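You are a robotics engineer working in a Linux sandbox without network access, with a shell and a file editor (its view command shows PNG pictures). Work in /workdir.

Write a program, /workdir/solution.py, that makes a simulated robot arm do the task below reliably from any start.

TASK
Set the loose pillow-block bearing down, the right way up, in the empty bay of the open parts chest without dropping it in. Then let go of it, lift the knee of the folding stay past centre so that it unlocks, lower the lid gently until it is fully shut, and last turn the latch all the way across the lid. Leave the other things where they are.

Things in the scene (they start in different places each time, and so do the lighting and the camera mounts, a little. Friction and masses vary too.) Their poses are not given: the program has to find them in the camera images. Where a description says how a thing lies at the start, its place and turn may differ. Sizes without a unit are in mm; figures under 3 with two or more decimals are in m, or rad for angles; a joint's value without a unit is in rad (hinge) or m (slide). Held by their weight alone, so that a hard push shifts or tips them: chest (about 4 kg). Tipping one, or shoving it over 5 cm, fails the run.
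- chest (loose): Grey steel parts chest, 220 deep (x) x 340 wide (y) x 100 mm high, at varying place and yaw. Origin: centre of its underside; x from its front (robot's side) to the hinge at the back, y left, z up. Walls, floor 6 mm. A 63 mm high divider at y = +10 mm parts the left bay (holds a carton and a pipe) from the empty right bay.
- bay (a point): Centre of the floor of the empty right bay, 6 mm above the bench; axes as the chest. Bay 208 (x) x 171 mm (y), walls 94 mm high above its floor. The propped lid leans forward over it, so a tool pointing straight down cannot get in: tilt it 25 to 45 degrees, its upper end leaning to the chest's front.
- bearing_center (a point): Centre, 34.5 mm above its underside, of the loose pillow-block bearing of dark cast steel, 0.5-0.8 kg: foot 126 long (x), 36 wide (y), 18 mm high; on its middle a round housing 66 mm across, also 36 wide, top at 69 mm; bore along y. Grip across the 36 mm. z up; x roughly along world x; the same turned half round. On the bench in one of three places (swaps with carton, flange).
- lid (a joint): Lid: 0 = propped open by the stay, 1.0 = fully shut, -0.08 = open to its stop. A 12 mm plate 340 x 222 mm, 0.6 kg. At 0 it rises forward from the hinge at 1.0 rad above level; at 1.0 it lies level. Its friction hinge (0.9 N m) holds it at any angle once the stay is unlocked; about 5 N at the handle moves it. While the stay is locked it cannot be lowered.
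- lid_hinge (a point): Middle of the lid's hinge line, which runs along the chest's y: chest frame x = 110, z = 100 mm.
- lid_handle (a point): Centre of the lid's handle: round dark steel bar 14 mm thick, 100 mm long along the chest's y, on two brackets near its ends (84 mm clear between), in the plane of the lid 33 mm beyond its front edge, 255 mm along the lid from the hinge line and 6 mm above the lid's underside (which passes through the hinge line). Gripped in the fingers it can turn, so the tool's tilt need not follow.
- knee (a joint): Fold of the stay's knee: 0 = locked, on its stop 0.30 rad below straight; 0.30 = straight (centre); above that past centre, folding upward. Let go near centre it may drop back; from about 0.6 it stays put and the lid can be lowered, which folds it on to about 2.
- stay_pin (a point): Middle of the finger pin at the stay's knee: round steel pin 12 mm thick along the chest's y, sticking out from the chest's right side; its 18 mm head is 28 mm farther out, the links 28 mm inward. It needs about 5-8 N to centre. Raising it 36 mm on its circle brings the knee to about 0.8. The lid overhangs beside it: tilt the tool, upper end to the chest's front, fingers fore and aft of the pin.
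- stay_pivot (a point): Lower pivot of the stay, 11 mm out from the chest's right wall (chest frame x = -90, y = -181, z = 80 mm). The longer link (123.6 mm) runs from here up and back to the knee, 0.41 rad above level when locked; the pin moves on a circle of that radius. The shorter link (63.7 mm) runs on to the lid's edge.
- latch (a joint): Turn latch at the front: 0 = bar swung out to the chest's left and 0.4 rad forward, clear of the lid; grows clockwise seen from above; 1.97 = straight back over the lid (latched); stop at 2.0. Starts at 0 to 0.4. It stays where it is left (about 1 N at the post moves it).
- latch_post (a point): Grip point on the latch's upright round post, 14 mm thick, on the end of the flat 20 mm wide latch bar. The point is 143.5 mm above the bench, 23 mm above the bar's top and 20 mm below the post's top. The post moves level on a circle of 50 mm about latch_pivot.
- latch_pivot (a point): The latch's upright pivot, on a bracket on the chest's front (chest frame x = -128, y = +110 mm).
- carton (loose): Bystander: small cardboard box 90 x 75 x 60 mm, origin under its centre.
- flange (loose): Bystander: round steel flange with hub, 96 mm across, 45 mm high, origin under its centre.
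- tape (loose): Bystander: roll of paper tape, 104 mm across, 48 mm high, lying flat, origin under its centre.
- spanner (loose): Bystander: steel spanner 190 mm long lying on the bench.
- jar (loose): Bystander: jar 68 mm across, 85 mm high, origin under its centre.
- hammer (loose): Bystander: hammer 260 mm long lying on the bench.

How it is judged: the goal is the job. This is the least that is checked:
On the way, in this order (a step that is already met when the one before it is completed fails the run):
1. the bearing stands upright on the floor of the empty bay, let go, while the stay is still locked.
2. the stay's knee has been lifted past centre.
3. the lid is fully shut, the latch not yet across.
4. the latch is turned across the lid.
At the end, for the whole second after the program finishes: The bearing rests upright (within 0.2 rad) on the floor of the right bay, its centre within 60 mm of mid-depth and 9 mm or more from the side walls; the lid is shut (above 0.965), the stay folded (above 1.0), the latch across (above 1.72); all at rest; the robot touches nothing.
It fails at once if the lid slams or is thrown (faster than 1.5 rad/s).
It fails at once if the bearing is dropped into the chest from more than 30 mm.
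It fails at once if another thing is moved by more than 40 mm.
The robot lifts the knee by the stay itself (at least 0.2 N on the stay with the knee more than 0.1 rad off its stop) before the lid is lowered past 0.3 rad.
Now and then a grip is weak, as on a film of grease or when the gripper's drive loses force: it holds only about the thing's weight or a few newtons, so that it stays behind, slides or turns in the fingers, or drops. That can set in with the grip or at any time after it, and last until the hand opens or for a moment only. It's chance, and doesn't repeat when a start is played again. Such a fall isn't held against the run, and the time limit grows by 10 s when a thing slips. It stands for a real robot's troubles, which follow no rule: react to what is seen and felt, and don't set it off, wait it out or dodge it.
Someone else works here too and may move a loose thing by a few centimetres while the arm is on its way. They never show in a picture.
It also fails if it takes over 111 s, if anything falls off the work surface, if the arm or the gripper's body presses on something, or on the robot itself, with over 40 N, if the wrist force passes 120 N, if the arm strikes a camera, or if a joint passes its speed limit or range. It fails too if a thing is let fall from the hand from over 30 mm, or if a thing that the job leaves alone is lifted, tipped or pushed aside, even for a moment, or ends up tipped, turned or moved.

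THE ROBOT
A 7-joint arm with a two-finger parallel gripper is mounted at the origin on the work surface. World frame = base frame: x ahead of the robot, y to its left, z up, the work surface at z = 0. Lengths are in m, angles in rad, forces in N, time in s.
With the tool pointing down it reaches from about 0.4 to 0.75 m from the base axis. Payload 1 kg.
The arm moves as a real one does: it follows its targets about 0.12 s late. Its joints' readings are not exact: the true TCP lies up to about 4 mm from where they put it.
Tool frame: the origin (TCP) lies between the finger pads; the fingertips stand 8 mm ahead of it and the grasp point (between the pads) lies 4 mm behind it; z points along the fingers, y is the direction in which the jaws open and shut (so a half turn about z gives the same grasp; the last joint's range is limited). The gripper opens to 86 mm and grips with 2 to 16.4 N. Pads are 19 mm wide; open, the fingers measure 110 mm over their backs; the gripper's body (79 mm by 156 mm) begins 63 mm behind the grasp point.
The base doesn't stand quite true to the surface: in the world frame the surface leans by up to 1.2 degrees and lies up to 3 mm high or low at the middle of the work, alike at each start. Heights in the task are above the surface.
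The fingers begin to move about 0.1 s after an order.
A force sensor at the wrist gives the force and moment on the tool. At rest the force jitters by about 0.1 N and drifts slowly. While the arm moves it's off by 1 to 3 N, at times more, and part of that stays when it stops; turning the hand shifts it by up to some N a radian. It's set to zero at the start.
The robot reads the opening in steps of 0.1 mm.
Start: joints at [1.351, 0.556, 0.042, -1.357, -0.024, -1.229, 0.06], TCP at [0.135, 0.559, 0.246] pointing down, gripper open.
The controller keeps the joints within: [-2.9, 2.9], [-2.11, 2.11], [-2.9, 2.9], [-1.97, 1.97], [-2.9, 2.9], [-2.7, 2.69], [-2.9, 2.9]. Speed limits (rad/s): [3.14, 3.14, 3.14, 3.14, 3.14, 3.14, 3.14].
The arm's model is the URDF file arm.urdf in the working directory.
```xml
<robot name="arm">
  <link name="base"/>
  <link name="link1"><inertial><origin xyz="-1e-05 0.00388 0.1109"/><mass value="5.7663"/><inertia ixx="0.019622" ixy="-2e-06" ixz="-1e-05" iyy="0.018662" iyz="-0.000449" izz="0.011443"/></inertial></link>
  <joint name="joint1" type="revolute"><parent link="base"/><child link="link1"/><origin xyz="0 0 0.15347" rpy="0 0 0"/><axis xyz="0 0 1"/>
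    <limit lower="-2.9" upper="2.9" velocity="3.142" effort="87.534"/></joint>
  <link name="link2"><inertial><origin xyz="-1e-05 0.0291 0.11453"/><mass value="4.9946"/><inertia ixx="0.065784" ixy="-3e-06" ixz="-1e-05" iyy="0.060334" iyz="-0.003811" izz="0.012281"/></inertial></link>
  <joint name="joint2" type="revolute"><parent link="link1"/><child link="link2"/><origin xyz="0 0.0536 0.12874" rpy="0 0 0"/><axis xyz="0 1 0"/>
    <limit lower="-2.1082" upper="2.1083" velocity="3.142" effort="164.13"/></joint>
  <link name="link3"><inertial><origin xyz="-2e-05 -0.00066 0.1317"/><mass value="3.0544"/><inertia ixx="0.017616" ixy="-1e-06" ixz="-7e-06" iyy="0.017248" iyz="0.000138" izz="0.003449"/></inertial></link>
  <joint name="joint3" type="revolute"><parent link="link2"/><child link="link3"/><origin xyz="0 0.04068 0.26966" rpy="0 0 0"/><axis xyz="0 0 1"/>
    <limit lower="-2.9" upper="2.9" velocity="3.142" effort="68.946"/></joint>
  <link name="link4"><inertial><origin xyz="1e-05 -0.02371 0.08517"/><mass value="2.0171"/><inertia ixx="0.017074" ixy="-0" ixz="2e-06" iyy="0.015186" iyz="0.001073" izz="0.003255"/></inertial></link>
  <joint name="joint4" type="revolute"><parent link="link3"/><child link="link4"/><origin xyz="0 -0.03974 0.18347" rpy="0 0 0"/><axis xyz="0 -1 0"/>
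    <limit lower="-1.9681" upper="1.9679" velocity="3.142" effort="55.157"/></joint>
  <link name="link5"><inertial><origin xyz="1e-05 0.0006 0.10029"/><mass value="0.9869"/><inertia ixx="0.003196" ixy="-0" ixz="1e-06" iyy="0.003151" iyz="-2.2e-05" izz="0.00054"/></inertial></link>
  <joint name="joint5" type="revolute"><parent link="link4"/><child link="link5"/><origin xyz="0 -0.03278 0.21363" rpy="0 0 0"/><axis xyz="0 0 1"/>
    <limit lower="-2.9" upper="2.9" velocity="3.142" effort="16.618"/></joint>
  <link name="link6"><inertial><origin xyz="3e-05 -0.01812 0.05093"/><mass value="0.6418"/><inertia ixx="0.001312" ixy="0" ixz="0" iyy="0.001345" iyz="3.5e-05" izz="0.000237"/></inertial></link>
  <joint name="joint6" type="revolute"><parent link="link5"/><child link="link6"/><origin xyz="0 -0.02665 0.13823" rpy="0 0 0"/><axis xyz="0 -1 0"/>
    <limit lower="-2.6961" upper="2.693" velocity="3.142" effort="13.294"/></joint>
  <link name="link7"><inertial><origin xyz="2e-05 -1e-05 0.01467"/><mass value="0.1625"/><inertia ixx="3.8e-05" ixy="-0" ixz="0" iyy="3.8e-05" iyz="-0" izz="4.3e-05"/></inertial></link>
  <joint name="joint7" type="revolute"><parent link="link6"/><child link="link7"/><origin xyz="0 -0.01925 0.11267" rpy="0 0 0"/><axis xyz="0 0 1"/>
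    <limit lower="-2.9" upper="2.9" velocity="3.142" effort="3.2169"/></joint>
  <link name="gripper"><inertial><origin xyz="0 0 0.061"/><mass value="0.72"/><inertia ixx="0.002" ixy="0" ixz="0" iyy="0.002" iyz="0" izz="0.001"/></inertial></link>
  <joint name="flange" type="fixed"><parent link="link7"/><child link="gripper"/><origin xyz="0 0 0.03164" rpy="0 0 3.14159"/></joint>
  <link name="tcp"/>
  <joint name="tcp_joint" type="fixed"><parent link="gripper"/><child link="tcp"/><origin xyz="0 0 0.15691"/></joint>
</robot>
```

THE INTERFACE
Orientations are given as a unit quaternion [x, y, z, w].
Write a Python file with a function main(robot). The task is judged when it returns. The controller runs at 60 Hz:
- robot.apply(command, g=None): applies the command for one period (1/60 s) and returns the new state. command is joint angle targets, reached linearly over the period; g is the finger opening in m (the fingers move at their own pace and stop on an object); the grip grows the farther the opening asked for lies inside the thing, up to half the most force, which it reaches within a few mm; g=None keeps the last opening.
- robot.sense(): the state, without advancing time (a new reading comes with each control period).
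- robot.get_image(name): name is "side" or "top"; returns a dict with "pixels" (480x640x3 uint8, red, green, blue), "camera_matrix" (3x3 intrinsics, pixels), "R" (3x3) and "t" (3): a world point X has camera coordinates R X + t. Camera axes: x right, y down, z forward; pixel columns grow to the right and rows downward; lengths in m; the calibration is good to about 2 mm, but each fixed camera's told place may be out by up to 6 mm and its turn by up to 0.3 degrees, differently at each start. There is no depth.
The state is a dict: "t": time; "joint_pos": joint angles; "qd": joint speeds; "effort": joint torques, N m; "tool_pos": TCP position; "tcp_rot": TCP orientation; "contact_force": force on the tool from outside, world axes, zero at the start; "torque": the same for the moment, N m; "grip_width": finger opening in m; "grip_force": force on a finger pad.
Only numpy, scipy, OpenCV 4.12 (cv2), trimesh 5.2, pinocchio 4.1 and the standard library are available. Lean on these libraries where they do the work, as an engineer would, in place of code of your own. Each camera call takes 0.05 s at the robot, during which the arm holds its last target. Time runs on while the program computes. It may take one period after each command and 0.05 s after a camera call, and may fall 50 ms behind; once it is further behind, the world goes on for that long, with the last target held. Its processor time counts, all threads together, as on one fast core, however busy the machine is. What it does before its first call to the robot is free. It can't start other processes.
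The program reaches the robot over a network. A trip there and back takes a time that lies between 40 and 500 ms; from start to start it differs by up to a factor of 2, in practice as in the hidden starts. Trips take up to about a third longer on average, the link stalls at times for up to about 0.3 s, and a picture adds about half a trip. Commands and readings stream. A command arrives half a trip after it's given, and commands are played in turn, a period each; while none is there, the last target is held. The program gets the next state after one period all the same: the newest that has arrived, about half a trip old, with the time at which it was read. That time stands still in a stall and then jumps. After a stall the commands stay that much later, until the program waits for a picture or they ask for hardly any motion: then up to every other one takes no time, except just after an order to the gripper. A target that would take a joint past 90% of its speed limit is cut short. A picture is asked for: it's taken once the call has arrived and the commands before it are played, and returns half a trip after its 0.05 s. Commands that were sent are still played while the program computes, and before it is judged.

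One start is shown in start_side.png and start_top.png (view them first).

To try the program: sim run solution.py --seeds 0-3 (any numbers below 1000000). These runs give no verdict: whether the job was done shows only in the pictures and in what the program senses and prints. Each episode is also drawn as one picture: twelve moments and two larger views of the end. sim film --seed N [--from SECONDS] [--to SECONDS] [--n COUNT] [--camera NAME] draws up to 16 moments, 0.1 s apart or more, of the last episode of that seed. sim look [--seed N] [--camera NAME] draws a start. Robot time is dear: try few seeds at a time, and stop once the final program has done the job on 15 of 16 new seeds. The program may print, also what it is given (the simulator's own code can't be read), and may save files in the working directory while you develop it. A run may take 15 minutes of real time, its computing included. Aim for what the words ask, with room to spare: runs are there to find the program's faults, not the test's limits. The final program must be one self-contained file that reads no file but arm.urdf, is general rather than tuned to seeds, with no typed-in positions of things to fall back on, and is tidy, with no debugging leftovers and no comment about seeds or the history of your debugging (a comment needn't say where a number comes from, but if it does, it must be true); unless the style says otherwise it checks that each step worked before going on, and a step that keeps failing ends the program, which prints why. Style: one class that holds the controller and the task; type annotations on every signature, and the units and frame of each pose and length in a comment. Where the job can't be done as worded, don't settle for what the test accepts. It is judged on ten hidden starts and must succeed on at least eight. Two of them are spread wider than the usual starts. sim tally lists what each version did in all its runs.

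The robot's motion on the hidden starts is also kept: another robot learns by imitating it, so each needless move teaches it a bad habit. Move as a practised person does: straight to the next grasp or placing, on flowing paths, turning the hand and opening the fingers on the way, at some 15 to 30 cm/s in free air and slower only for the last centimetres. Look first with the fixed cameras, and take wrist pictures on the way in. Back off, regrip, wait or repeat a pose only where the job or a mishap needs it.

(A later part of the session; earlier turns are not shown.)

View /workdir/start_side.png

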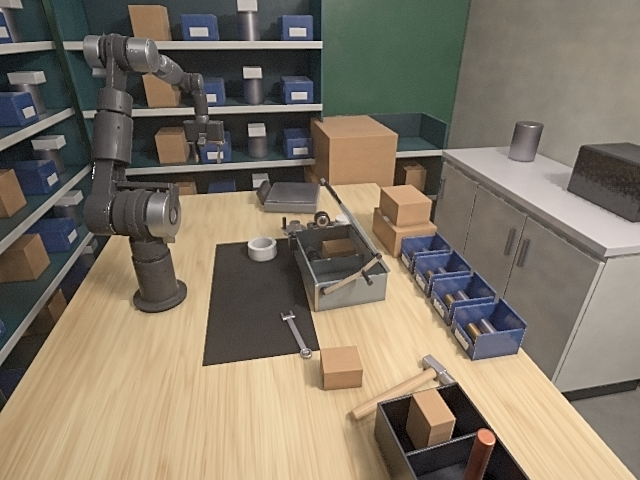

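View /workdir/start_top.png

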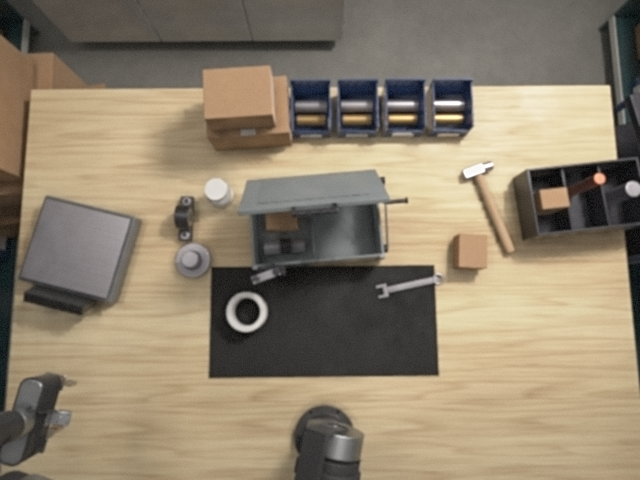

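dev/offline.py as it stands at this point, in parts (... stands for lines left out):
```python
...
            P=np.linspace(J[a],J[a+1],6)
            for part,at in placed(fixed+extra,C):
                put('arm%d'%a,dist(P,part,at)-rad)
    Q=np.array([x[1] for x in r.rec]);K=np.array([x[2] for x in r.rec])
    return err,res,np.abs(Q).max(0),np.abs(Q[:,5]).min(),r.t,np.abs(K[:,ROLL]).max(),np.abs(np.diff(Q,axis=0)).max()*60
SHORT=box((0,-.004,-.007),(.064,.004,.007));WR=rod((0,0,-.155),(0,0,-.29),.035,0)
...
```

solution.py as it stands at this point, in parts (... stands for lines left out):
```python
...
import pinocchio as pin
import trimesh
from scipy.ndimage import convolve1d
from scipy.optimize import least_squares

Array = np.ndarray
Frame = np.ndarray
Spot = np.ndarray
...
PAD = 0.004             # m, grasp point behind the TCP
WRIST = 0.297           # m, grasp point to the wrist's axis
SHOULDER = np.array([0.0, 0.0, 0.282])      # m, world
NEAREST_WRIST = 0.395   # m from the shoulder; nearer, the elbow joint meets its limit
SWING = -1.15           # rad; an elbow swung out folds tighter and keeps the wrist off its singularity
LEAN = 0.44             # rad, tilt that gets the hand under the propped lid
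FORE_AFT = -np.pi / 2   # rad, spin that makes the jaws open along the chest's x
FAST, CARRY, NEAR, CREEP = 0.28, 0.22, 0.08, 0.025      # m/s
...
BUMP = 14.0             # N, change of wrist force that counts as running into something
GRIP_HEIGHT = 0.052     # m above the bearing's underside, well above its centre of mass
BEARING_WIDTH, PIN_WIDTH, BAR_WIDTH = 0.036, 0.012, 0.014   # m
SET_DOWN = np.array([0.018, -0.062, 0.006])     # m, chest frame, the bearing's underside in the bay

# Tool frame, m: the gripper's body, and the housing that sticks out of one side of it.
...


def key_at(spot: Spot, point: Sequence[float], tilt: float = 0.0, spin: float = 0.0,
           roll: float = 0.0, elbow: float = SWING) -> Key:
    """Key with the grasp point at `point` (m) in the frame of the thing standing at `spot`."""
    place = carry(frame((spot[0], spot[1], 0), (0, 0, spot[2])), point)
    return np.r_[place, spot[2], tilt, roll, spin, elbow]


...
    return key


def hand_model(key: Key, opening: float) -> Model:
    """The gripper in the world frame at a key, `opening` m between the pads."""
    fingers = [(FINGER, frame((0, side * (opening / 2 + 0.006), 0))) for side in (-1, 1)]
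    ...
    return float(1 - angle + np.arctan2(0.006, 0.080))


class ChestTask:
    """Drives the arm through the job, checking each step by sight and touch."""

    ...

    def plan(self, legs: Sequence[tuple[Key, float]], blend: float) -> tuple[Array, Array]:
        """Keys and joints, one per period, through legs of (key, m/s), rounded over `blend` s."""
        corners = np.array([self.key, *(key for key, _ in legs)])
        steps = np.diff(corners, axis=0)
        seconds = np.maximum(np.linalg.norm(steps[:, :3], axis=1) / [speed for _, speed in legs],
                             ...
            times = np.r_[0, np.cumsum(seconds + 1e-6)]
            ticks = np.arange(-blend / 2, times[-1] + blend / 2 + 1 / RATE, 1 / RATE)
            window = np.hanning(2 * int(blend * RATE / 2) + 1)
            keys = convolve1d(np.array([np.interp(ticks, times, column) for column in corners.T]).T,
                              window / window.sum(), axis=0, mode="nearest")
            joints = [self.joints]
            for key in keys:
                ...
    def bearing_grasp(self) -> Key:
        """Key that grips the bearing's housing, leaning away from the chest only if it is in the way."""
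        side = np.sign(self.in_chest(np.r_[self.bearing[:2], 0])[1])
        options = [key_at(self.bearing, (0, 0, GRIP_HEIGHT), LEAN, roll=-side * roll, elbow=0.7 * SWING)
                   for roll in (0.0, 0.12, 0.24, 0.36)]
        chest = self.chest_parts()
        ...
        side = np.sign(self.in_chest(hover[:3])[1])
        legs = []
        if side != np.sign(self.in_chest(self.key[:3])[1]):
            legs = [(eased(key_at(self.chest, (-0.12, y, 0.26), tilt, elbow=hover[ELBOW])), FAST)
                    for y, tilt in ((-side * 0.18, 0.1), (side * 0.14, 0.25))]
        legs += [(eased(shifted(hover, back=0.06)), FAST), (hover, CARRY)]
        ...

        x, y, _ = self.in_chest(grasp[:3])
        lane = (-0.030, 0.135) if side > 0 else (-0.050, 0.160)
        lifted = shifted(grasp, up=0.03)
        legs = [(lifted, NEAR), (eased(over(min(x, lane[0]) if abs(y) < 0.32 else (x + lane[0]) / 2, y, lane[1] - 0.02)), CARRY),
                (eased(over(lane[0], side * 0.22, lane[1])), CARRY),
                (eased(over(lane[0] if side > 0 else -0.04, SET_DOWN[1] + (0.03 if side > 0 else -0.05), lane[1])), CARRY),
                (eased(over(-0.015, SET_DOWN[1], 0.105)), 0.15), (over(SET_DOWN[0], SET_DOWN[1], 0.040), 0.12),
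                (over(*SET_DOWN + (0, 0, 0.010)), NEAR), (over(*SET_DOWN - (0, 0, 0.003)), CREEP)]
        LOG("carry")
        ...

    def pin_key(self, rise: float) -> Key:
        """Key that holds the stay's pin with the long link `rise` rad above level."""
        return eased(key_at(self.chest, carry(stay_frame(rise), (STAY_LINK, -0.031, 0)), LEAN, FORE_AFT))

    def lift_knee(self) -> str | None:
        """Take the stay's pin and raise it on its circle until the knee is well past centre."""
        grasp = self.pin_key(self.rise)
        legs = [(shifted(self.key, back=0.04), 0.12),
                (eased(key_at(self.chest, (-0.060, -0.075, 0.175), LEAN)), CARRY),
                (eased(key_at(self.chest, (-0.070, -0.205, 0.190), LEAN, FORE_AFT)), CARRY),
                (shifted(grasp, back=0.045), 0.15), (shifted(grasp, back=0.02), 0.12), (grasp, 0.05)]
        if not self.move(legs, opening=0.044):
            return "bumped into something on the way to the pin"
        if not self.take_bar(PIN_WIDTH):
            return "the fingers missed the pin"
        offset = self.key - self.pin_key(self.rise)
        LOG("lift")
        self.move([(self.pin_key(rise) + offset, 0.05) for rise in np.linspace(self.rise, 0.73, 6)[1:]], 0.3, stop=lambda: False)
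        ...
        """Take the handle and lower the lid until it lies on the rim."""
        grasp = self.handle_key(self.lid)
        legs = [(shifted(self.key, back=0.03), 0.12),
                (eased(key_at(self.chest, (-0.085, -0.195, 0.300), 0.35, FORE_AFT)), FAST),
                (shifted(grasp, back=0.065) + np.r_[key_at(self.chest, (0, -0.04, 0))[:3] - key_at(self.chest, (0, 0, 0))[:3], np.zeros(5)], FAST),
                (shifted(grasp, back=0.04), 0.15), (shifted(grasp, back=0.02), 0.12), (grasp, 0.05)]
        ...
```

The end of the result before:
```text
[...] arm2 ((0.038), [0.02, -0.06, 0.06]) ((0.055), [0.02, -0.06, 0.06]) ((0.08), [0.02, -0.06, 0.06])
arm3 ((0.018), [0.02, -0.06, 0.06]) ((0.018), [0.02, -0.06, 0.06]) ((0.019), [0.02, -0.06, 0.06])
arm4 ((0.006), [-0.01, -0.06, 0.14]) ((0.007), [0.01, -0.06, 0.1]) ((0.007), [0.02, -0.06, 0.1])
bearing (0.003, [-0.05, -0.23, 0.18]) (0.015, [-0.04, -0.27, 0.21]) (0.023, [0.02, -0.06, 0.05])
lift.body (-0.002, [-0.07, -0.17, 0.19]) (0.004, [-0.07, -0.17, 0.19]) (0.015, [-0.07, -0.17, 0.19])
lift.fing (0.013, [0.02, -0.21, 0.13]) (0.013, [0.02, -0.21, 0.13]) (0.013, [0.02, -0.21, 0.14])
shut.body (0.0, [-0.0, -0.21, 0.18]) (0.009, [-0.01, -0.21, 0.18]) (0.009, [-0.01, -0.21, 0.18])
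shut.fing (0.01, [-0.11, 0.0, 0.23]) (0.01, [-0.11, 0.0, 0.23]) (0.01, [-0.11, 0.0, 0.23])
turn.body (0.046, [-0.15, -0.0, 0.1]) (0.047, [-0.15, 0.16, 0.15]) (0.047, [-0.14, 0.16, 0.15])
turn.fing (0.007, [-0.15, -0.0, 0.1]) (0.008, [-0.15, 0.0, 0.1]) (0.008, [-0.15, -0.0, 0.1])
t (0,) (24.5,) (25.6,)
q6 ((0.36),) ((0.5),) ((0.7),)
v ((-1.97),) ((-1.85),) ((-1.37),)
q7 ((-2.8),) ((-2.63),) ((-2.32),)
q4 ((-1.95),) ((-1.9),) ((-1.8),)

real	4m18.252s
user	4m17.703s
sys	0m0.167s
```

```bash
cd /workdir; python - <<'E'
import re
s=open('dev/part2.py').read()
a=s.index('def eased');b=s.index('def hand_model')
s=s[:a]+'''def eased(keys: Array) -> Array:
    """Keys (n, 8) tilted less, as far as needed to keep the wrist within the elbow's range."""
    keys = keys.copy()
    for _ in range(4):
        axes = Rotation.from_euler("ZYX", keys[:, YAW:SPIN] * (1, -1, 1)).apply((0, 0, 1))
        short = NEAREST_WRIST - np.linalg.norm(carry(BENCH, keys[:, :3] + WRIST * axes) - SHOULDER, axis=1)
        keys[:, TILT] -= short.clip(0) / WRIST
    return keys


'''+s[b:]
# drop eased( ... ) wrappers in the class
c=s.index('class ChestTask');head,body=s[:c],s[c:]
while 'eased(' in body:
    i=body.index('eased(');j=i+6;d=1
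    while d: d+={'(':1,')':-1}.get(body[j],0);j+=1
    body=body[:i]+body[i+6:j-1]+body[j:]
s=head+body
s=s.replace('''keys = convolve1d(np.array([np.interp(ticks, times, column) for column in corners.T]).T,
                              window / window.sum(), axis=0, mode="nearest")''','''keys = eased(np.array([np.interp(ticks, times, column) for column in corners.T]).T)
            keys = convolve1d(keys, window / window.sum(), axis=0, mode="nearest")''')
s=s.replace("corners = np.array([self.key, *(key for key, _ in legs)])","corners = eased(np.array([self.key, *(key for key, _ in legs)]))")
s=s.replace(", elbow=0.7 * SWING)",")").replace(", elbow=hover[ELBOW])",")").replace("roll: float = 0.0, elbow: float = SWING)","roll: float = 0.0)").replace("roll, spin, elbow]","roll, spin, SWING]")
s=s.replace("LEAN = 0.44 ","LEAN = 0.46 ").replace("[0.018, -0.062, 0.006]","[0.008, -0.070, 0.006]").replace("NEAREST_WRIST = 0.395","NEAREST_WRIST = 0.385")
s=s.replace("(STAY_LINK, -0.031, 0)), LEAN, FORE_AFT)","(STAY_LINK, -0.031, 0)), LEAN, FORE_AFT, 0.3)")
s=s.replace("(-0.070, -0.205, 0.190), LEAN, FORE_AFT)","(-0.070, -0.210, 0.185), LEAN, FORE_AFT, 0.3)").replace("(-0.060, -0.075, 0.175), LEAN)","(-0.060, -0.085, 0.165), LEAN)")
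s=s.replace("(-0.085, -0.195, 0.300), 0.35, FORE_AFT)","(-0.085, -0.195, 0.300), 0.35, FORE_AFT, 0.2)")
s=s.replace('''        lifted = shifted(grasp, up=0.03)
        legs = [(lifted, NEAR), (over(min(x, lane[0]) if abs(y) < 0.32 else (x + lane[0]) / 2, y, lane[1] - 0.02), CARRY),''','''        legs = [(shifted(grasp, up=0.015), NEAR), (shifted(grasp, back=0.07) if side < 0 else shifted(grasp, up=0.065), 0.15),
                (over(lane[0] - 0.02, side * max(abs(y) - 0.08, 0.27), lane[1] - 0.01), CARRY),''')
s=s.replace("(over(-0.015, SET_DOWN[1], 0.105), 0.15)","(over(-0.022, SET_DOWN[1], 0.100), 0.15)").replace("SET_DOWN[1], 0.040), 0.12)","SET_DOWN[1], 0.030), 0.12)")
s=s.replace("offset = self.key - self.pin_key(self.rise)","offset = np.r_[(self.key - self.pin_key(self.rise))[:3], np.zeros(5)]")
open('dev/part2.py','w').write(s)
p=open('dev/part1.py').read().replace("import least_squares\n","import least_squares\nfrom scipy.spatial.transform import Rotation\n");open('dev/part1.py','w').write(p)
o=open('dev/offline.py').read().replace("if i%4:","if i%7:").replace("    Q=np.array([x[1]","    res['d']=(round(min([np.linalg.norm(carry(tool_frame(x[2]),(0,0,-.301))-SHOULDER) for x in r.rec if x[1][3]<-1.92]+[1])*-1 if min(x[1][3] for x in r.rec)<-1.92 else 0,3)+1,)\n    Q=np.array([x[1]")
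open('dev/offline.py','w').write(o)
E
cat dev/part1.py dev/part2.py > solution.py; time (for i in 0 1 2 3; do python dev/offline.py 30 $i | sed 's/np.float64//g' > /tmp/o$i & done; wait); grep -h '^\[' /tmp/o?; cat /tmp/o? | grep -v '^\[' | sort
```

```text
[ 0.586 -0.066 -0.23 ] [0.576 0.481 0.117] [-0.133  0.531  0.   ] None {} roll 0.3 [1.789 2.385] 25.4
[0.591 0.051 0.058] [0.609 0.496 0.204] [0.045 0.443 0.   ] None {} roll 0.3 [1.747 2.281] 25.2
[ 0.593 -0.029 -0.182] [ 0.493 -0.336 -0.016] [-0.043 -0.32  -0.   ] None {} roll 0.3 [1.78  2.407] 26.3
[ 0.63  -0.039  0.036] [ 0.537  0.354 -0.119] [-0.079  0.397  0.   ] None {} roll 0.3 [1.59  2.149] 24.6
[ 0.524  0.043 -0.208] [ 0.524 -0.344  0.414] [ 0.08  -0.378 -0.   ] None {} roll 0.3 [1.897 2.565] 27.5
[ 0.54  -0.103 -0.025] [ 0.458 -0.364 -0.105] [-0.076 -0.263 -0.   ] None {} roll 0.3 [1.798 2.041] 26.4
[ 0.504  0.03  -0.101] [ 0.454 -0.266 -0.148] [-0.02 -0.3   0.  ] None {} roll 0.3 [1.908 2.421] 26.0
[ 0.584  0.137 -0.03 ] [ 0.49  -0.323  0.132] [-0.081 -0.463  0.   ] None {} roll 0.3 [1.805 2.563] 26.9
[ 0.632 -0.007  0.129] [ 0.525  0.453 -0.094] [-0.047  0.47   0.   ] None {} roll 0.3 [1.567 2.096] 24.8
[ 0.597  0.139 -0.193] [ 0.541 -0.264 -0.534] [ 0.023 -0.406 -0.   ] None {} roll 0.3 [1.864 2.764] 26.6
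[ 0.637  0.147 -0.176] [ 0.537 -0.28  -0.022] [-0.024 -0.437 -0.   ] None {} roll 0.3 [1.746 2.788] 27.1
[ 0.61   0.136 -0.117] [ 0.483 -0.268 -0.505] [-0.079 -0.416  0.   ] None {} roll 0.3 [1.871 2.675] 26.6
[ 0.582 -0.141  0.11 ] [0.566 0.393 0.472] [0.043 0.533 0.   ] None {} roll 0.3 [1.746 1.821] 25.7
[ 0.616 -0.129 -0.078] [ 0.604  0.404 -0.265] [-0.054  0.53   0.   ] None {} roll 0.3 [1.583 2.108] 25.5
[ 0.623 -0.08  -0.188] [0.536 0.402 0.341] [-0.176  0.457  0.   ] None {} roll 0.3 [1.661 2.341] 25.2
[ 0.533 -0.022  0.159] [ 0.545 -0.329  0.058] [-0.037 -0.305  0.   ] None {} roll 0.3 [1.838 2.001] 26.1
[ 0.614 -0.147 -0.067] [0.547 0.34  0.223] [-0.1    0.482  0.   ] None {} roll 0.3 [1.617 2.062] 25.1
[ 0.509  0.118 -0.22 ] [0.507 0.388 0.524] [-0.06   0.263  0.   ] None {'lift.body': (0.002, [-0.07, -0.17, 0.18])} roll 0.3 [1.9   2.737] 24.8
[ 0.536 -0.066  0.182] [ 0.491 -0.332  0.544] [-0.092 -0.253  0.   ] None {} roll 0.3 [1.852 2.219] 26.3
[0.517 0.123 0.156] [ 0.545 -0.268  0.273] [-0.034 -0.391 -0.   ] None {} roll 0.3 [1.883 2.323] 26.2
[ 0.574  0.029 -0.153] [ 0.493 -0.36   0.53 ] [-0.021 -0.397 -0.   ] None {} roll 0.3 [1.853 2.481] 26.9
[0.491 0.09  0.239] [ 0.468 -0.349  0.19 ] [-0.126 -0.421 -0.   ] None {} roll 0.3 [1.913 2.177] 26.8
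[0.577 0.037 0.231] [ 0.52   0.444 -0.355] [0.038 0.409 0.   ] None {} roll 0.3 [1.725 2.039] 24.9
[ 0.499  0.075 -0.206] [0.587 0.384 0.454] [0.023 0.32  0.   ] None {'lift.body': (0.004, [-0.07, -0.17, 0.18])} roll 0.3 [1.9   2.634] 25.3
[ 0.627 -0.111 -0.213] [ 0.586  0.419 -0.004] [-0.152  0.509 -0.   ] None {} roll 0.3 [1.63  2.321] 25.6
[ 0.591 -0.051  0.105] [ 0.521  0.454 -0.448] [-0.016  0.51   0.   ] None {} roll 0.3 [1.692 2.013] 25.5
[ 0.52   0.101 -0.006] [ 0.452 -0.264  0.331] [-0.066 -0.365 -0.   ] None {} roll 0.3 [1.889 2.46 ] 26.6
[0.612 0.037 0.078] [ 0.438 -0.278 -0.13 ] [-0.198 -0.301  0.   ] None {} roll 0.3 [1.88  2.237] 26.7
[ 0.608  0.098 -0.089] [ 0.457 -0.33  -0.091] [-0.113 -0.44   0.   ] None {} roll 0.3 [1.789 2.561] 27.1
[ 0.507 -0.024 -0.25 ] [ 0.532 -0.355  0.224] [ 0.106 -0.314 -0.   ] None {} roll 0.3 [1.905 2.469] 27.1
[ 0.567  0.145 -0.178] [ 0.467 -0.323  0.36 ] [-0.015 -0.478 -0.   ] None {} roll 0.3 [1.884 2.747] 27.3
[ 0.558 -0.108 -0.048] [ 0.477  0.445 -0.242] [-0.108  0.549 -0.   ] None {} roll 0.3 [1.749 2.067] 25.4
[0.637 0.148 0.112] [ 0.463 -0.352  0.517] [-0.229 -0.478 -0.   ] None {} roll 0.3 [1.614 2.434] 27.9
[0.507 0.043 0.138] [ 0.54  -0.366  0.031] [-0.024 -0.41  -0.   ] None {} roll 0.3 [1.906 2.18 ] 26.6
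[0.499 0.049 0.176] [ 0.461 -0.278  0.01 ] [-0.095 -0.315 -0.   ] None {} roll 0.3 [1.911 2.153] 26.0
[0.491 0.05  0.11 ] [ 0.464 -0.346  0.153] [-0.071 -0.391  0.   ] None {} roll 0.3 [1.917 2.238] 26.4
[ 0.635 -0.103 -0.009] [ 0.481 -0.305 -0.523] [-0.152 -0.203 -0.   ] None {} roll 0.36 [1.71  2.088] 26.8
[0.628 0.106 0.193] [ 0.459 -0.285 -0.317] [-0.24  -0.352  0.   ] None {} roll 0.3 [1.873 2.244] 26.8
[ 0.499  0.106 -0.168] [ 0.487  0.432 -0.354] [-0.067  0.32   0.   ] None {'lift.body': (0.002, [-0.07, -0.17, 0.18])} roll 0.3 [1.9   2.657] 24.8
[ 0.491 -0.069 -0.039] [0.544 0.364 0.248] [0.036 0.434 0.   ] None {} roll 0.3 [1.915 2.136] 25.0
[0.555 0.119 0.066] [ 0.471 -0.31  -0.334] [-0.112 -0.423  0.   ] None {} roll 0.3 [1.852 2.409] 26.5
[ 0.526 -0.07  -0.213] [ 0.567  0.434 -0.408] [-0.067  0.501  0.   ] None {} roll 0.3 [1.884 2.329] 25.2
[ 0.553  0.056 -0.022] [ 0.531 -0.29  -0.148] [-0.015 -0.347  0.   ] None {} roll 0.3 [1.877 2.381] 26.2
[ 0.545 -0.116 -0.148] [0.487 0.349 0.084] [-0.127  0.451  0.   ] None {} roll 0.3 [1.813 2.164] 24.8
[0.606 0.095 0.13 ] [ 0.54  -0.294  0.   ] [-0.116 -0.378 -0.   ] None {} roll 0.3 [1.687 2.29 ] 26.6
[ 0.563 -0.084 -0.184] [ 0.524 -0.338  0.296] [ 0.008 -0.256 -0.   ] None {} roll 0.3 [1.816 2.281] 26.5
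[ 0.518 -0.028 -0.134] [ 0.477 -0.263  0.138] [-0.01  -0.238  0.   ] None {} roll 0.3 [1.888 2.329] 26.3
[ 0.544  0.049 -0.06 ] [ 0.521  0.284 -0.007] [-0.037  0.233  0.   ] None {} roll 0.36 [1.884 2.409] 24.3
[ 0.64  -0.069  0.175] [ 0.527 -0.301 -0.151] [-0.152 -0.209 -0.   ] None {} roll 0.3 [1.655 1.926] 26.6
[ 0.494 -0.011 -0.064] [0.453 0.329 0.068] [-0.063  0.337  0.   ] None {} roll 0.3 [1.918 2.293] 24.3
[0.609 0.038 0.181] [ 0.502 -0.338  0.311] [-0.172 -0.351 -0.   ] None {} roll 0.3 [1.641 2.11 ] 26.8
[0.501 0.148 0.02 ] [ 0.494 -0.303 -0.513] [-0.017 -0.451 -0.   ] None {} roll 0.3 [1.911 2.538] 26.6
[ 0.591  0.027 -0.171] [ 0.449 -0.314 -0.392] [-0.083 -0.36  -0.   ] None {} roll 0.3 [1.866 2.505] 26.4
[ 0.531 -0.108 -0.227] [ 0.465  0.398 -0.054] [-0.179  0.478  0.   ] None {} roll 0.3 [1.876 2.266] 25.0
[0.633 0.097 0.086] [ 0.543 -0.368 -0.42 ] [-0.13  -0.455 -0.   ] None {} roll 0.3 [1.625 2.359] 27.2
[ 0.504  0.036 -0.12 ] [0.482 0.301 0.265] [-0.054  0.261  0.   ] None {} roll 0.3 [1.907 2.455] 24.3
[ 0.502 -0.083 -0.043] [ 0.589  0.35  -0.526] [0.068 0.436 0.   ] None {} roll 0.3 [1.906 2.104] 25.2
[ 0.541  0.121 -0.041] [ 0.597  0.417 -0.422] [0.044 0.298 0.   ] None {} roll 0.3 [1.885 2.538] 24.8
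[0.627 0.058 0.096] [0.434 0.294 0.511] [-0.169  0.254  0.   ] None {} roll 0.3 [1.886 2.264] 24.5
[ 0.632 -0.042  0.128] [0.46  0.341 0.055] [-0.122  0.401  0.   ] None {} roll 0.3 [1.716 2.031] 24.7
[ 0.529 -0.057  0.157] [ 0.538  0.44  -0.343] [0.087 0.49  0.   ] None {} roll 0.3 [1.878 1.923] 25.5
[0.531 0.054 0.031] [ 0.508  0.427 -0.085] [-0.012  0.374 -0.   ] None {} roll 0.3 [1.882 2.316] 24.4
[ 0.635  0.062 -0.054] [0.492 0.392 0.43 ] [-0.161  0.322  0.   ] None {} roll 0.3 [1.661 2.462] 24.5
[ 0.538  0.137 -0.015] [ 0.443 -0.359 -0.328] [-0.088 -0.496  0.   ] None {} roll 0.3 [1.885 2.541] 27.0
[0.592 0.113 0.072] [0.523 0.411 0.398] [-0.047  0.301 -0.   ] None {} roll 0.3 [1.748 2.393] 24.3
[0.624 0.04  0.165] [0.555 0.355 0.025] [-0.017  0.321  0.   ] None {} roll 0.3 [1.605 2.142] 24.6
[ 0.505 -0.138  0.101] [ 0.592  0.464 -0.126] [ 0.147  0.59  -0.   ] None {} roll 0.3 [1.894 1.803] 26.1
[ 0.579  0.087 -0.046] [0.461 0.32  0.114] [-0.129  0.227  0.   ] None {} roll 0.36 [1.821 2.478] 24.5
[ 0.493  0.108 -0.2  ] [0.518 0.416 0.004] [-0.037  0.307 -0.   ] None {'lift.body': (-0.001, [-0.07, -0.16, 0.18])} roll 0.3 [1.903 2.699] 24.5
[0.603 0.028 0.059] [ 0.546 -0.345  0.208] [-0.079 -0.369  0.   ] None {} roll 0.3 [1.703 2.238] 26.6
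[ 0.496 -0.058  0.214] [ 0.432 -0.337 -0.539] [-0.122 -0.259 -0.   ] None {} roll 0.3 [1.913 1.863] 26.3
[ 0.507 -0.132  0.241] [ 0.487  0.291 -0.121] [0.082 0.415 0.   ] None {} roll 0.3 [1.919 1.887] 25.1
[ 0.569 -0.148 -0.176] [0.509 0.347 0.125] [-0.145  0.476  0.   ] None {} roll 0.3 [1.725 2.15 ] 25.3
[ 0.626  0.148 -0.22 ] [ 0.531  0.45  -0.48 ] [-0.159  0.273  0.   ] None {} roll 0.3 [1.809 2.836] 24.8
[0.559 0.057 0.202] [ 0.525 -0.364  0.524] [-0.117 -0.406  0.   ] None {} roll 0.3 [1.783 2.119] 26.8
[ 0.503 -0.071  0.06 ] [0.51  0.457 0.356] [ 0.039  0.527 -0.   ] None {} roll 0.3 [1.904 2.011] 25.3
[ 0.609 -0.024  0.237] [ 0.546 -0.365  0.421] [-0.141 -0.317  0.   ] None {} roll 0.3 [1.665 1.981] 26.6
[ 0.597 -0.09   0.024] [0.449 0.281 0.448] [-0.139  0.374  0.   ] None {} roll 0.3 [1.882 2.039] 24.7
[ 0.527  0.049 -0.07 ] [ 0.44  -0.318  0.097] [-0.06  -0.372  0.   ] None {} roll 0.3 [1.887 2.421] 26.4
[ 0.594  0.126 -0.129] [0.5   0.405 0.507] [-0.129  0.264  0.   ] None {} roll 0.36 [1.826 2.661] 24.3
[ 0.622 -0.115 -0.152] [ 0.579  0.492 -0.535] [-0.135  0.594  0.   ] None {} roll 0.3 [1.615 2.232] 25.8
[ 0.599  0.132 -0.115] [ 0.458 -0.362  0.27 ] [-0.083 -0.506 -0.   ] None {} roll 0.3 [1.806 2.657] 27.7
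[ 0.595 -0.062 -0.006] [ 0.459 -0.318 -0.159] [-0.134 -0.257 -0.   ] None {} roll 0.3 [1.777 2.131] 26.5
[ 0.591  0.077 -0.117] [ 0.591  0.49  -0.363] [-0.048  0.41   0.   ] None {} roll 0.3 [1.813 2.544] 24.9
[0.555 0.035 0.244] [ 0.549 -0.343  0.109] [-0.098 -0.365 -0.   ] None {} roll 0.3 [1.776 2.02 ] 26.4
[ 0.525 -0.13  -0.166] [ 0.446  0.313 -0.501] [-0.151  0.424  0.   ] None {} roll 0.3 [1.852 2.146] 25.1
[ 0.564 -0.074  0.013] [ 0.549  0.485 -0.161] [-0.008  0.56   0.   ] None {} roll 0.3 [1.747 2.066] 25.3
[ 0.536  0.105 -0.021] [0.505 0.339 0.257] [-0.036  0.233 -0.   ] None {} roll 0.36 [1.886 2.484] 24.4
[ 0.533 -0.05  -0.159] [ 0.452 -0.337 -0.488] [-0.035 -0.296 -0.   ] None {} roll 0.3 [1.881 2.313] 26.1
[ 0.545  0.053 -0.141] [0.488 0.451 0.371] [-0.112  0.386  0.   ] None {} roll 0.3 [1.886 2.511] 24.6
[ 0.503 -0.077  0.151] [ 0.441 -0.322 -0.023] [-0.098 -0.234 -0.   ] None {} roll 0.3 [1.913 1.911] 26.3
[ 0.633 -0.062  0.074] [ 0.465 -0.37   0.521] [-0.191 -0.295  0.   ] None {} roll 0.3 [1.622 2.252] 27.0
[ 0.601  0.074 -0.141] [ 0.509 -0.295  0.352] [-0.04  -0.378  0.   ] None {} roll 0.3 [1.793 2.57 ] 26.7
[ 0.604  0.122 -0.199] [ 0.477 -0.317 -0.389] [-0.037 -0.456 -0.   ] None {} roll 0.3 [1.84 2.74] 27.0
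[ 0.534  0.12  -0.112] [ 0.478 -0.303 -0.334] [-0.008 -0.426 -0.   ] None {} roll 0.3 [1.897 2.618] 26.7
[0.602 0.083 0.033] [ 0.455 -0.276 -0.364] [-0.159 -0.354  0.   ] None {} roll 0.3 [1.881 2.381] 26.4
[0.584 0.038 0.235] [ 0.525 -0.364 -0.144] [-0.151 -0.377  0.   ] None {} roll 0.3 [1.694 2.038] 26.8
[ 0.519 -0.084  0.179] [0.483 0.388 0.384] [0.049 0.471 0.   ] None {} roll 0.3 [1.892 1.836] 25.0
[ 0.596 -0.084  0.022] [ 0.436 -0.295 -0.145] [-0.165 -0.208 -0.   ] None {} roll 0.3 [1.863 2.053] 26.6
[0.59  0.057 0.012] [ 0.454 -0.316 -0.412] [-0.141 -0.371 -0.   ] None {} roll 0.3 [1.853 2.35 ] 26.6
[ 0.57   0.09  -0.053] [0.525 0.325 0.265] [-0.058  0.232  0.   ] None {} roll 0.36 [1.846 2.489] 24.4
[ 0.547  0.132 -0.054] [ 0.493  0.386 -0.447] [-0.068  0.251  0.   ] None {} roll 0.3 [1.885 2.575] 24.4
[0.628 0.025 0.122] [ 0.531 -0.288  0.344] [-0.134 -0.299 -0.   ] None {} roll 0.3 [1.602 2.166] 26.4
[ 0.528 -0.001 -0.079] [0.533 0.35  0.131] [-0.023  0.35   0.   ] None {} roll 0.3 [1.884 2.326] 24.5
[ 0.506 -0.013 -0.055] [ 0.441 -0.351  0.014] [-0.046 -0.342  0.   ] None {} roll 0.3 [1.91  2.276] 26.3
[ 0.59  -0.047 -0.151] [ 0.459 -0.354 -0.242] [-0.083 -0.323  0.   ] None {} roll 0.3 [1.767 2.333] 26.5
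[0.524 0.016 0.218] [0.505 0.427 0.423] [ 0.07   0.405 -0.   ] None {} roll 0.3 [1.874 2.018] 24.7
[0.512 0.017 0.191] [0.536 0.318 0.295] [0.081 0.292 0.   ] None {} roll 0.3 [1.901 2.058] 24.7
[ 0.571 -0.147 -0.218] [0.583 0.332 0.186] [-0.092  0.471  0.   ] None {} roll 0.3 [1.737 2.203] 25.3
[ 0.53   0.068 -0.096] [0.568 0.389 0.312] [ 0.007  0.323 -0.   ] None {} roll 0.3 [1.889 2.492] 24.6
[ 0.514 -0.012  0.186] [ 0.546 -0.37  -0.176] [-0.035 -0.357  0.   ] None {} roll 0.3 [1.891 1.995] 26.2
[0.593 0.024 0.082] [ 0.512 -0.31   0.069] [-0.108 -0.326 -0.   ] None {} roll 0.3 [1.719 2.197] 26.3
[0.539 0.058 0.058] [ 0.488 -0.367  0.041] [-0.075 -0.421 -0.   ] None {} roll 0.3 [1.877 2.292] 26.6
[ 0.586  0.049 -0.055] [0.559 0.297 0.403] [-0.04   0.246  0.   ] None {} roll 0.36 [1.796 2.411] 24.5
[ 0.634 -0.108 -0.192] [ 0.478 -0.34  -0.13 ] [-0.109 -0.258  0.   ] None {} roll 0.3 [1.686 2.308] 26.6
[0.514 0.001 0.08 ] [ 0.431 -0.281 -0.072] [-0.105 -0.274 -0.   ] None {} roll 0.3 [1.901 2.15 ] 26.0
[ 0.574 -0.063  0.193] [0.528 0.317 0.128] [0.027 0.382 0.   ] None {} roll 0.3 [1.781 1.873] 24.7
[ 0.601 -0.01   0.069] [ 0.472 -0.298  0.085] [-0.148 -0.279  0.   ] None {} roll 0.3 [1.709 2.146] 26.4
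[ 0.567 -0.046 -0.033] [ 0.453 -0.354 -0.537] [-0.104 -0.312  0.   ] None {} roll 0.3 [1.8   2.182] 26.2
[ 0.638 -0.077 -0.117] [0.538 0.387 0.353] [-0.154  0.449  0.   ] None {} roll 0.3 [1.596 2.275] 25.2
arm0 ((0.086), [0.0, -0.21, 0.16]) ((0.107), [-0.14, -0.32, 0.05]) ((0.14), [0.02, -0.21, 0.13])
arm0 ((0.092), [-0.1, -0.23, 0.05]) ((0.108), [0.02, -0.21, 0.13]) ((0.141), [0.02, -0.21, 0.13])
arm0 ((0.102), [-0.09, -0.25, 0.05]) ((0.109), [-0.08, -0.26, 0.05]) ((0.145), [0.02, -0.21, 0.13])
arm0 ((0.11), [-0.02, -0.41, 0.06]) ((0.119), [-0.01, -0.24, 0.05]) ((0.142), [0.02, -0.21, 0.13])
arm1 ((0.046), [0.08, -0.38, 0.05]) ((0.066), [-0.04, -0.31, 0.05]) ((0.134), [-0.11, -0.44, 0.05])
arm1 ((0.054), [0.02, -0.21, 0.13]) ((0.084), [-0.1, -0.37, 0.05]) ((0.123), [0.02, -0.21, 0.13])
arm1 ((0.056), [-0.1, -0.23, 0.05]) ((0.077), [0.02, -0.21, 0.13]) ((0.13), [-0.08, -0.32, 0.05])
arm1 ((0.057), [-0.02, -0.41, 0.05]) ((0.075), [0.01, -0.26, 0.05]) ((0.13), [-0.17, -0.35, 0.05])
arm2 ((0.031), [0.01, -0.07, 0.06]) ((0.049), [0.01, -0.07, 0.06]) ((0.081), [-0.06, -0.37, 0.05])
arm2 ((0.035), [0.11, -0.31, 0.05]) ((0.055), [0.08, -0.38, 0.06]) ((0.079), [-0.07, -0.36, 0.05])
arm2 ((0.038), [-0.01, -0.24, 0.05]) ((0.058), [0.01, -0.07, 0.06]) ((0.077), [0.01, -0.07, 0.06])
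arm2 ((0.042), [0.01, -0.07, 0.06]) ((0.053), [0.01, -0.07, 0.06]) ((0.081), [-0.01, -0.43, 0.05])
arm3 ((0.016), [0.01, -0.07, 0.05]) ((0.031), [0.01, -0.07, 0.06]) ((0.033), [0.01, -0.07, 0.06])
arm3 ((0.017), [0.01, -0.07, 0.06]) ((0.032), [0.01, -0.07, 0.06]) ((0.033), [0.01, -0.07, 0.06])
arm3 ((0.021), [0.01, -0.07, 0.06]) ((0.025), [0.01, -0.07, 0.06]) ((0.033), [0.01, -0.07, 0.06])
arm3 ((0.032), [0.01, -0.07, 0.05]) ((0.033), [0.01, -0.07, 0.05]) ((0.033), [0.01, -0.07, 0.06])
arm4 ((0.009), [0.01, -0.07, 0.08]) ((0.024), [0.01, -0.07, 0.08]) ((0.024), [0.01, -0.07, 0.09])
arm4 ((0.01), [0.0, -0.07, 0.09]) ((0.023), [-0.0, -0.07, 0.1]) ((0.024), [0.01, -0.07, 0.08])
arm4 ((0.014), [0.0, -0.07, 0.09]) ((0.017), [0.0, -0.07, 0.1]) ((0.024), [0.01, -0.07, 0.08])
arm4 ((0.023), [0.0, -0.07, 0.1]) ((0.024), [0.0, -0.07, 0.09]) ((0.024), [0.01, -0.07, 0.08])
bearing (0.008, [-0.05, -0.27, 0.17]) (0.017, [-0.02, -0.07, 0.15]) (0.019, [-0.03, -0.08, 0.16])
bearing (0.016, [-0.05, -0.28, 0.19]) (0.018, [-0.02, -0.08, 0.16]) (0.019, [-0.02, -0.07, 0.15])
bearing (0.017, [-0.02, -0.07, 0.15]) (0.018, [-0.02, -0.08, 0.16]) (0.019, [-0.02, -0.06, 0.16])
bearing (0.018, [-0.02, -0.08, 0.16]) (0.018, [-0.02, -0.08, 0.16]) (0.019, [-0.04, -0.16, 0.21])
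d (1,) (1,) (1,)
d (1,) (1,) (1,)
d (1,) (1,) (1,)
d (1,) (1,) (1,)
lift.body (-0.001, [-0.07, -0.16, 0.18]) (0.017, [0.01, -0.07, 0.06]) (0.017, [0.01, -0.07, 0.06])
lift.body (0.002, [-0.07, -0.17, 0.18]) (0.013, [-0.07, -0.17, 0.18]) (0.017, [0.01, -0.07, 0.06])
lift.body (0.002, [-0.07, -0.17, 0.18]) (0.016, [-0.07, -0.17, 0.18]) (0.017, [0.01, -0.07, 0.06])
lift.body (0.013, [-0.07, -0.17, 0.18]) (0.017, [0.01, -0.07, 0.06]) (0.017, [0.01, -0.07, 0.06])
lift.fing (0.012, [0.02, -0.21, 0.13]) (0.012, [0.02, -0.21, 0.13]) (0.013, [0.02, -0.21, 0.14])
lift.fing (0.012, [0.02, -0.21, 0.13]) (0.012, [0.02, -0.21, 0.13]) (0.013, [0.02, -0.22, 0.14])
lift.fing (0.012, [0.02, -0.21, 0.13]) (0.012, [0.02, -0.21, 0.13]) (0.013, [0.02, -0.22, 0.14])
lift.fing (0.012, [0.02, -0.21, 0.13]) (0.013, [0.02, -0.22, 0.14]) (0.013, [0.02, -0.22, 0.14])
q4 ((-1.91),) ((-1.9),) ((-1.8),)
q4 ((-1.91),) ((-1.9),) ((-1.85),)
q4 ((-1.92),) ((-1.9),) ((-1.82),)
q4 ((-1.92),) ((-1.91),) ((-1.88),)
q6 ((0.56),) ((0.63),) ((0.78),)
q6 ((0.61),) ((0.66),) ((0.86),)
q6 ((0.61),) ((0.69),) ((0.76),)
q6 ((0.62),) ((0.64),) ((0.74),)
q7 ((-2.74),) ((-2.57),) ((-2.25),)
q7 ((-2.75),) ((-2.54),) ((-2.28),)
q7 ((-2.79),) ((-2.68),) ((-2.32),)
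q7 ((-2.84),) ((-2.66),) ((-2.23),)
shut.body (0.013, [-0.0, -0.21, 0.17]) (0.016, [-0.01, -0.22, 0.19]) (0.017, [-0.01, -0.22, 0.19])
shut.body (0.014, [-0.01, -0.22, 0.19]) (0.016, [-0.01, -0.22, 0.19]) (0.017, [-0.01, -0.22, 0.19])
shut.body (0.016, [-0.01, -0.22, 0.19]) (0.016, [-0.01, -0.22, 0.19]) (0.017, [-0.01, -0.22, 0.18])
shut.body (0.016, [-0.01, -0.22, 0.19]) (0.016, [-0.01, -0.22, 0.19]) (0.017, [-0.01, -0.22, 0.19])
shut.fing (0.01, [-0.11, -0.0, 0.22]) (0.01, [-0.11, -0.0, 0.22]) (0.01, [-0.11, -0.0, 0.23])
shut.fing (0.01, [-0.11, -0.0, 0.22]) (0.01, [-0.11, 0.0, 0.22]) (0.01, [-0.11, 0.0, 0.23])
shut.fing (0.01, [-0.11, 0.0, 0.22]) (0.01, [-0.11, -0.0, 0.22]) (0.01, [-0.11, 0.0, 0.23])
shut.fing (0.01, [-0.11, 0.0, 0.22]) (0.01, [-0.11, 0.0, 0.22]) (0.01, [-0.11, -0.0, 0.23])
stow.body (0.009, [-0.13, 0.23, 0.09]) (0.017, [0.01, -0.07, 0.05]) (0.017, [0.01, -0.07, 0.05])
stow.body (0.016, [-0.08, 0.24, 0.1]) (0.017, [0.01, -0.07, 0.05]) (0.017, [0.01, -0.07, 0.05])
stow.body (0.017, [0.01, -0.07, 0.05]) (0.017, [0.01, -0.07, 0.05]) (0.017, [0.01, -0.07, 0.05])
stow.body (0.017, [0.01, -0.07, 0.05]) (0.017, [0.01, -0.07, 0.05]) (0.017, [0.01, -0.07, 0.05])
stow.fing (0.01, [-0.1, -0.23, 0.05]) (0.033, [-0.16, -0.21, 0.05]) (0.034, [0.01, -0.07, 0.05])
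stow.fing (0.014, [-0.13, 0.23, 0.05]) (0.034, [0.01, -0.07, 0.05]) (0.034, [0.01, -0.07, 0.05])
stow.fing (0.014, [-0.15, -0.2, 0.05]) (0.022, [-0.01, -0.24, 0.05]) (0.034, [0.01, -0.07, 0.05])
stow.fing (0.032, [-0.1, -0.26, 0.06]) (0.034, [0.01, -0.07, 0.05]) (0.034, [0.01, -0.07, 0.05])
t (24.3,) (24.4,) (25.3,)
t (24.3,) (24.5,) (26.3,)
t (24.4,) (24.5,) (26.3,)
t (24.6,) (24.9,) (26.2,)
turn.body (0.044, [-0.14, 0.16, 0.15]) (0.047, [-0.15, 0.16, 0.15]) (0.047, [-0.14, 0.16, 0.15])
turn.body (0.046, [-0.14, 0.16, 0.15]) (0.047, [-0.14, 0.16, 0.15]) (0.047, [-0.14, 0.16, 0.15])
turn.body (0.047, [-0.15, 0.16, 0.15]) (0.047, [-0.14, 0.16, 0.15]) (0.047, [-0.14, 0.16, 0.15])
turn.body (0.047, [-0.15, 0.16, 0.15]) (0.047, [-0.14, 0.16, 0.15]) (0.047, [-0.14, 0.16, 0.15])
turn.fing (0.007, [-0.15, 0.0, 0.1]) (0.008, [-0.15, -0.0, 0.1]) (0.008, [-0.15, 0.0, 0.1])
turn.fing (0.008, [-0.15, 0.0, 0.1]) (0.008, [-0.15, -0.0, 0.1]) (0.008, [-0.15, 0.0, 0.1])
turn.fing (0.008, [-0.15, 0.0, 0.1]) (0.008, [-0.15, 0.0, 0.1]) (0.008, [-0.15, 0.0, 0.1])
turn.fing (0.008, [-0.15, 0.0, 0.1]) (0.008, [-0.15, 0.0, 0.1]) (0.008, [-0.15, 0.0, 0.1])
v ((-1.79),) ((-1.59),) ((-1.33),)
v ((-1.87),) ((-1.74),) ((-1.43),)
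v ((-1.9),) ((-1.8),) ((-1.31),)
v ((-2.0),) ((-1.61),) ((-1.3),)

real	0m53.714s
user	3m25.170s
sys	0m0.807s
```

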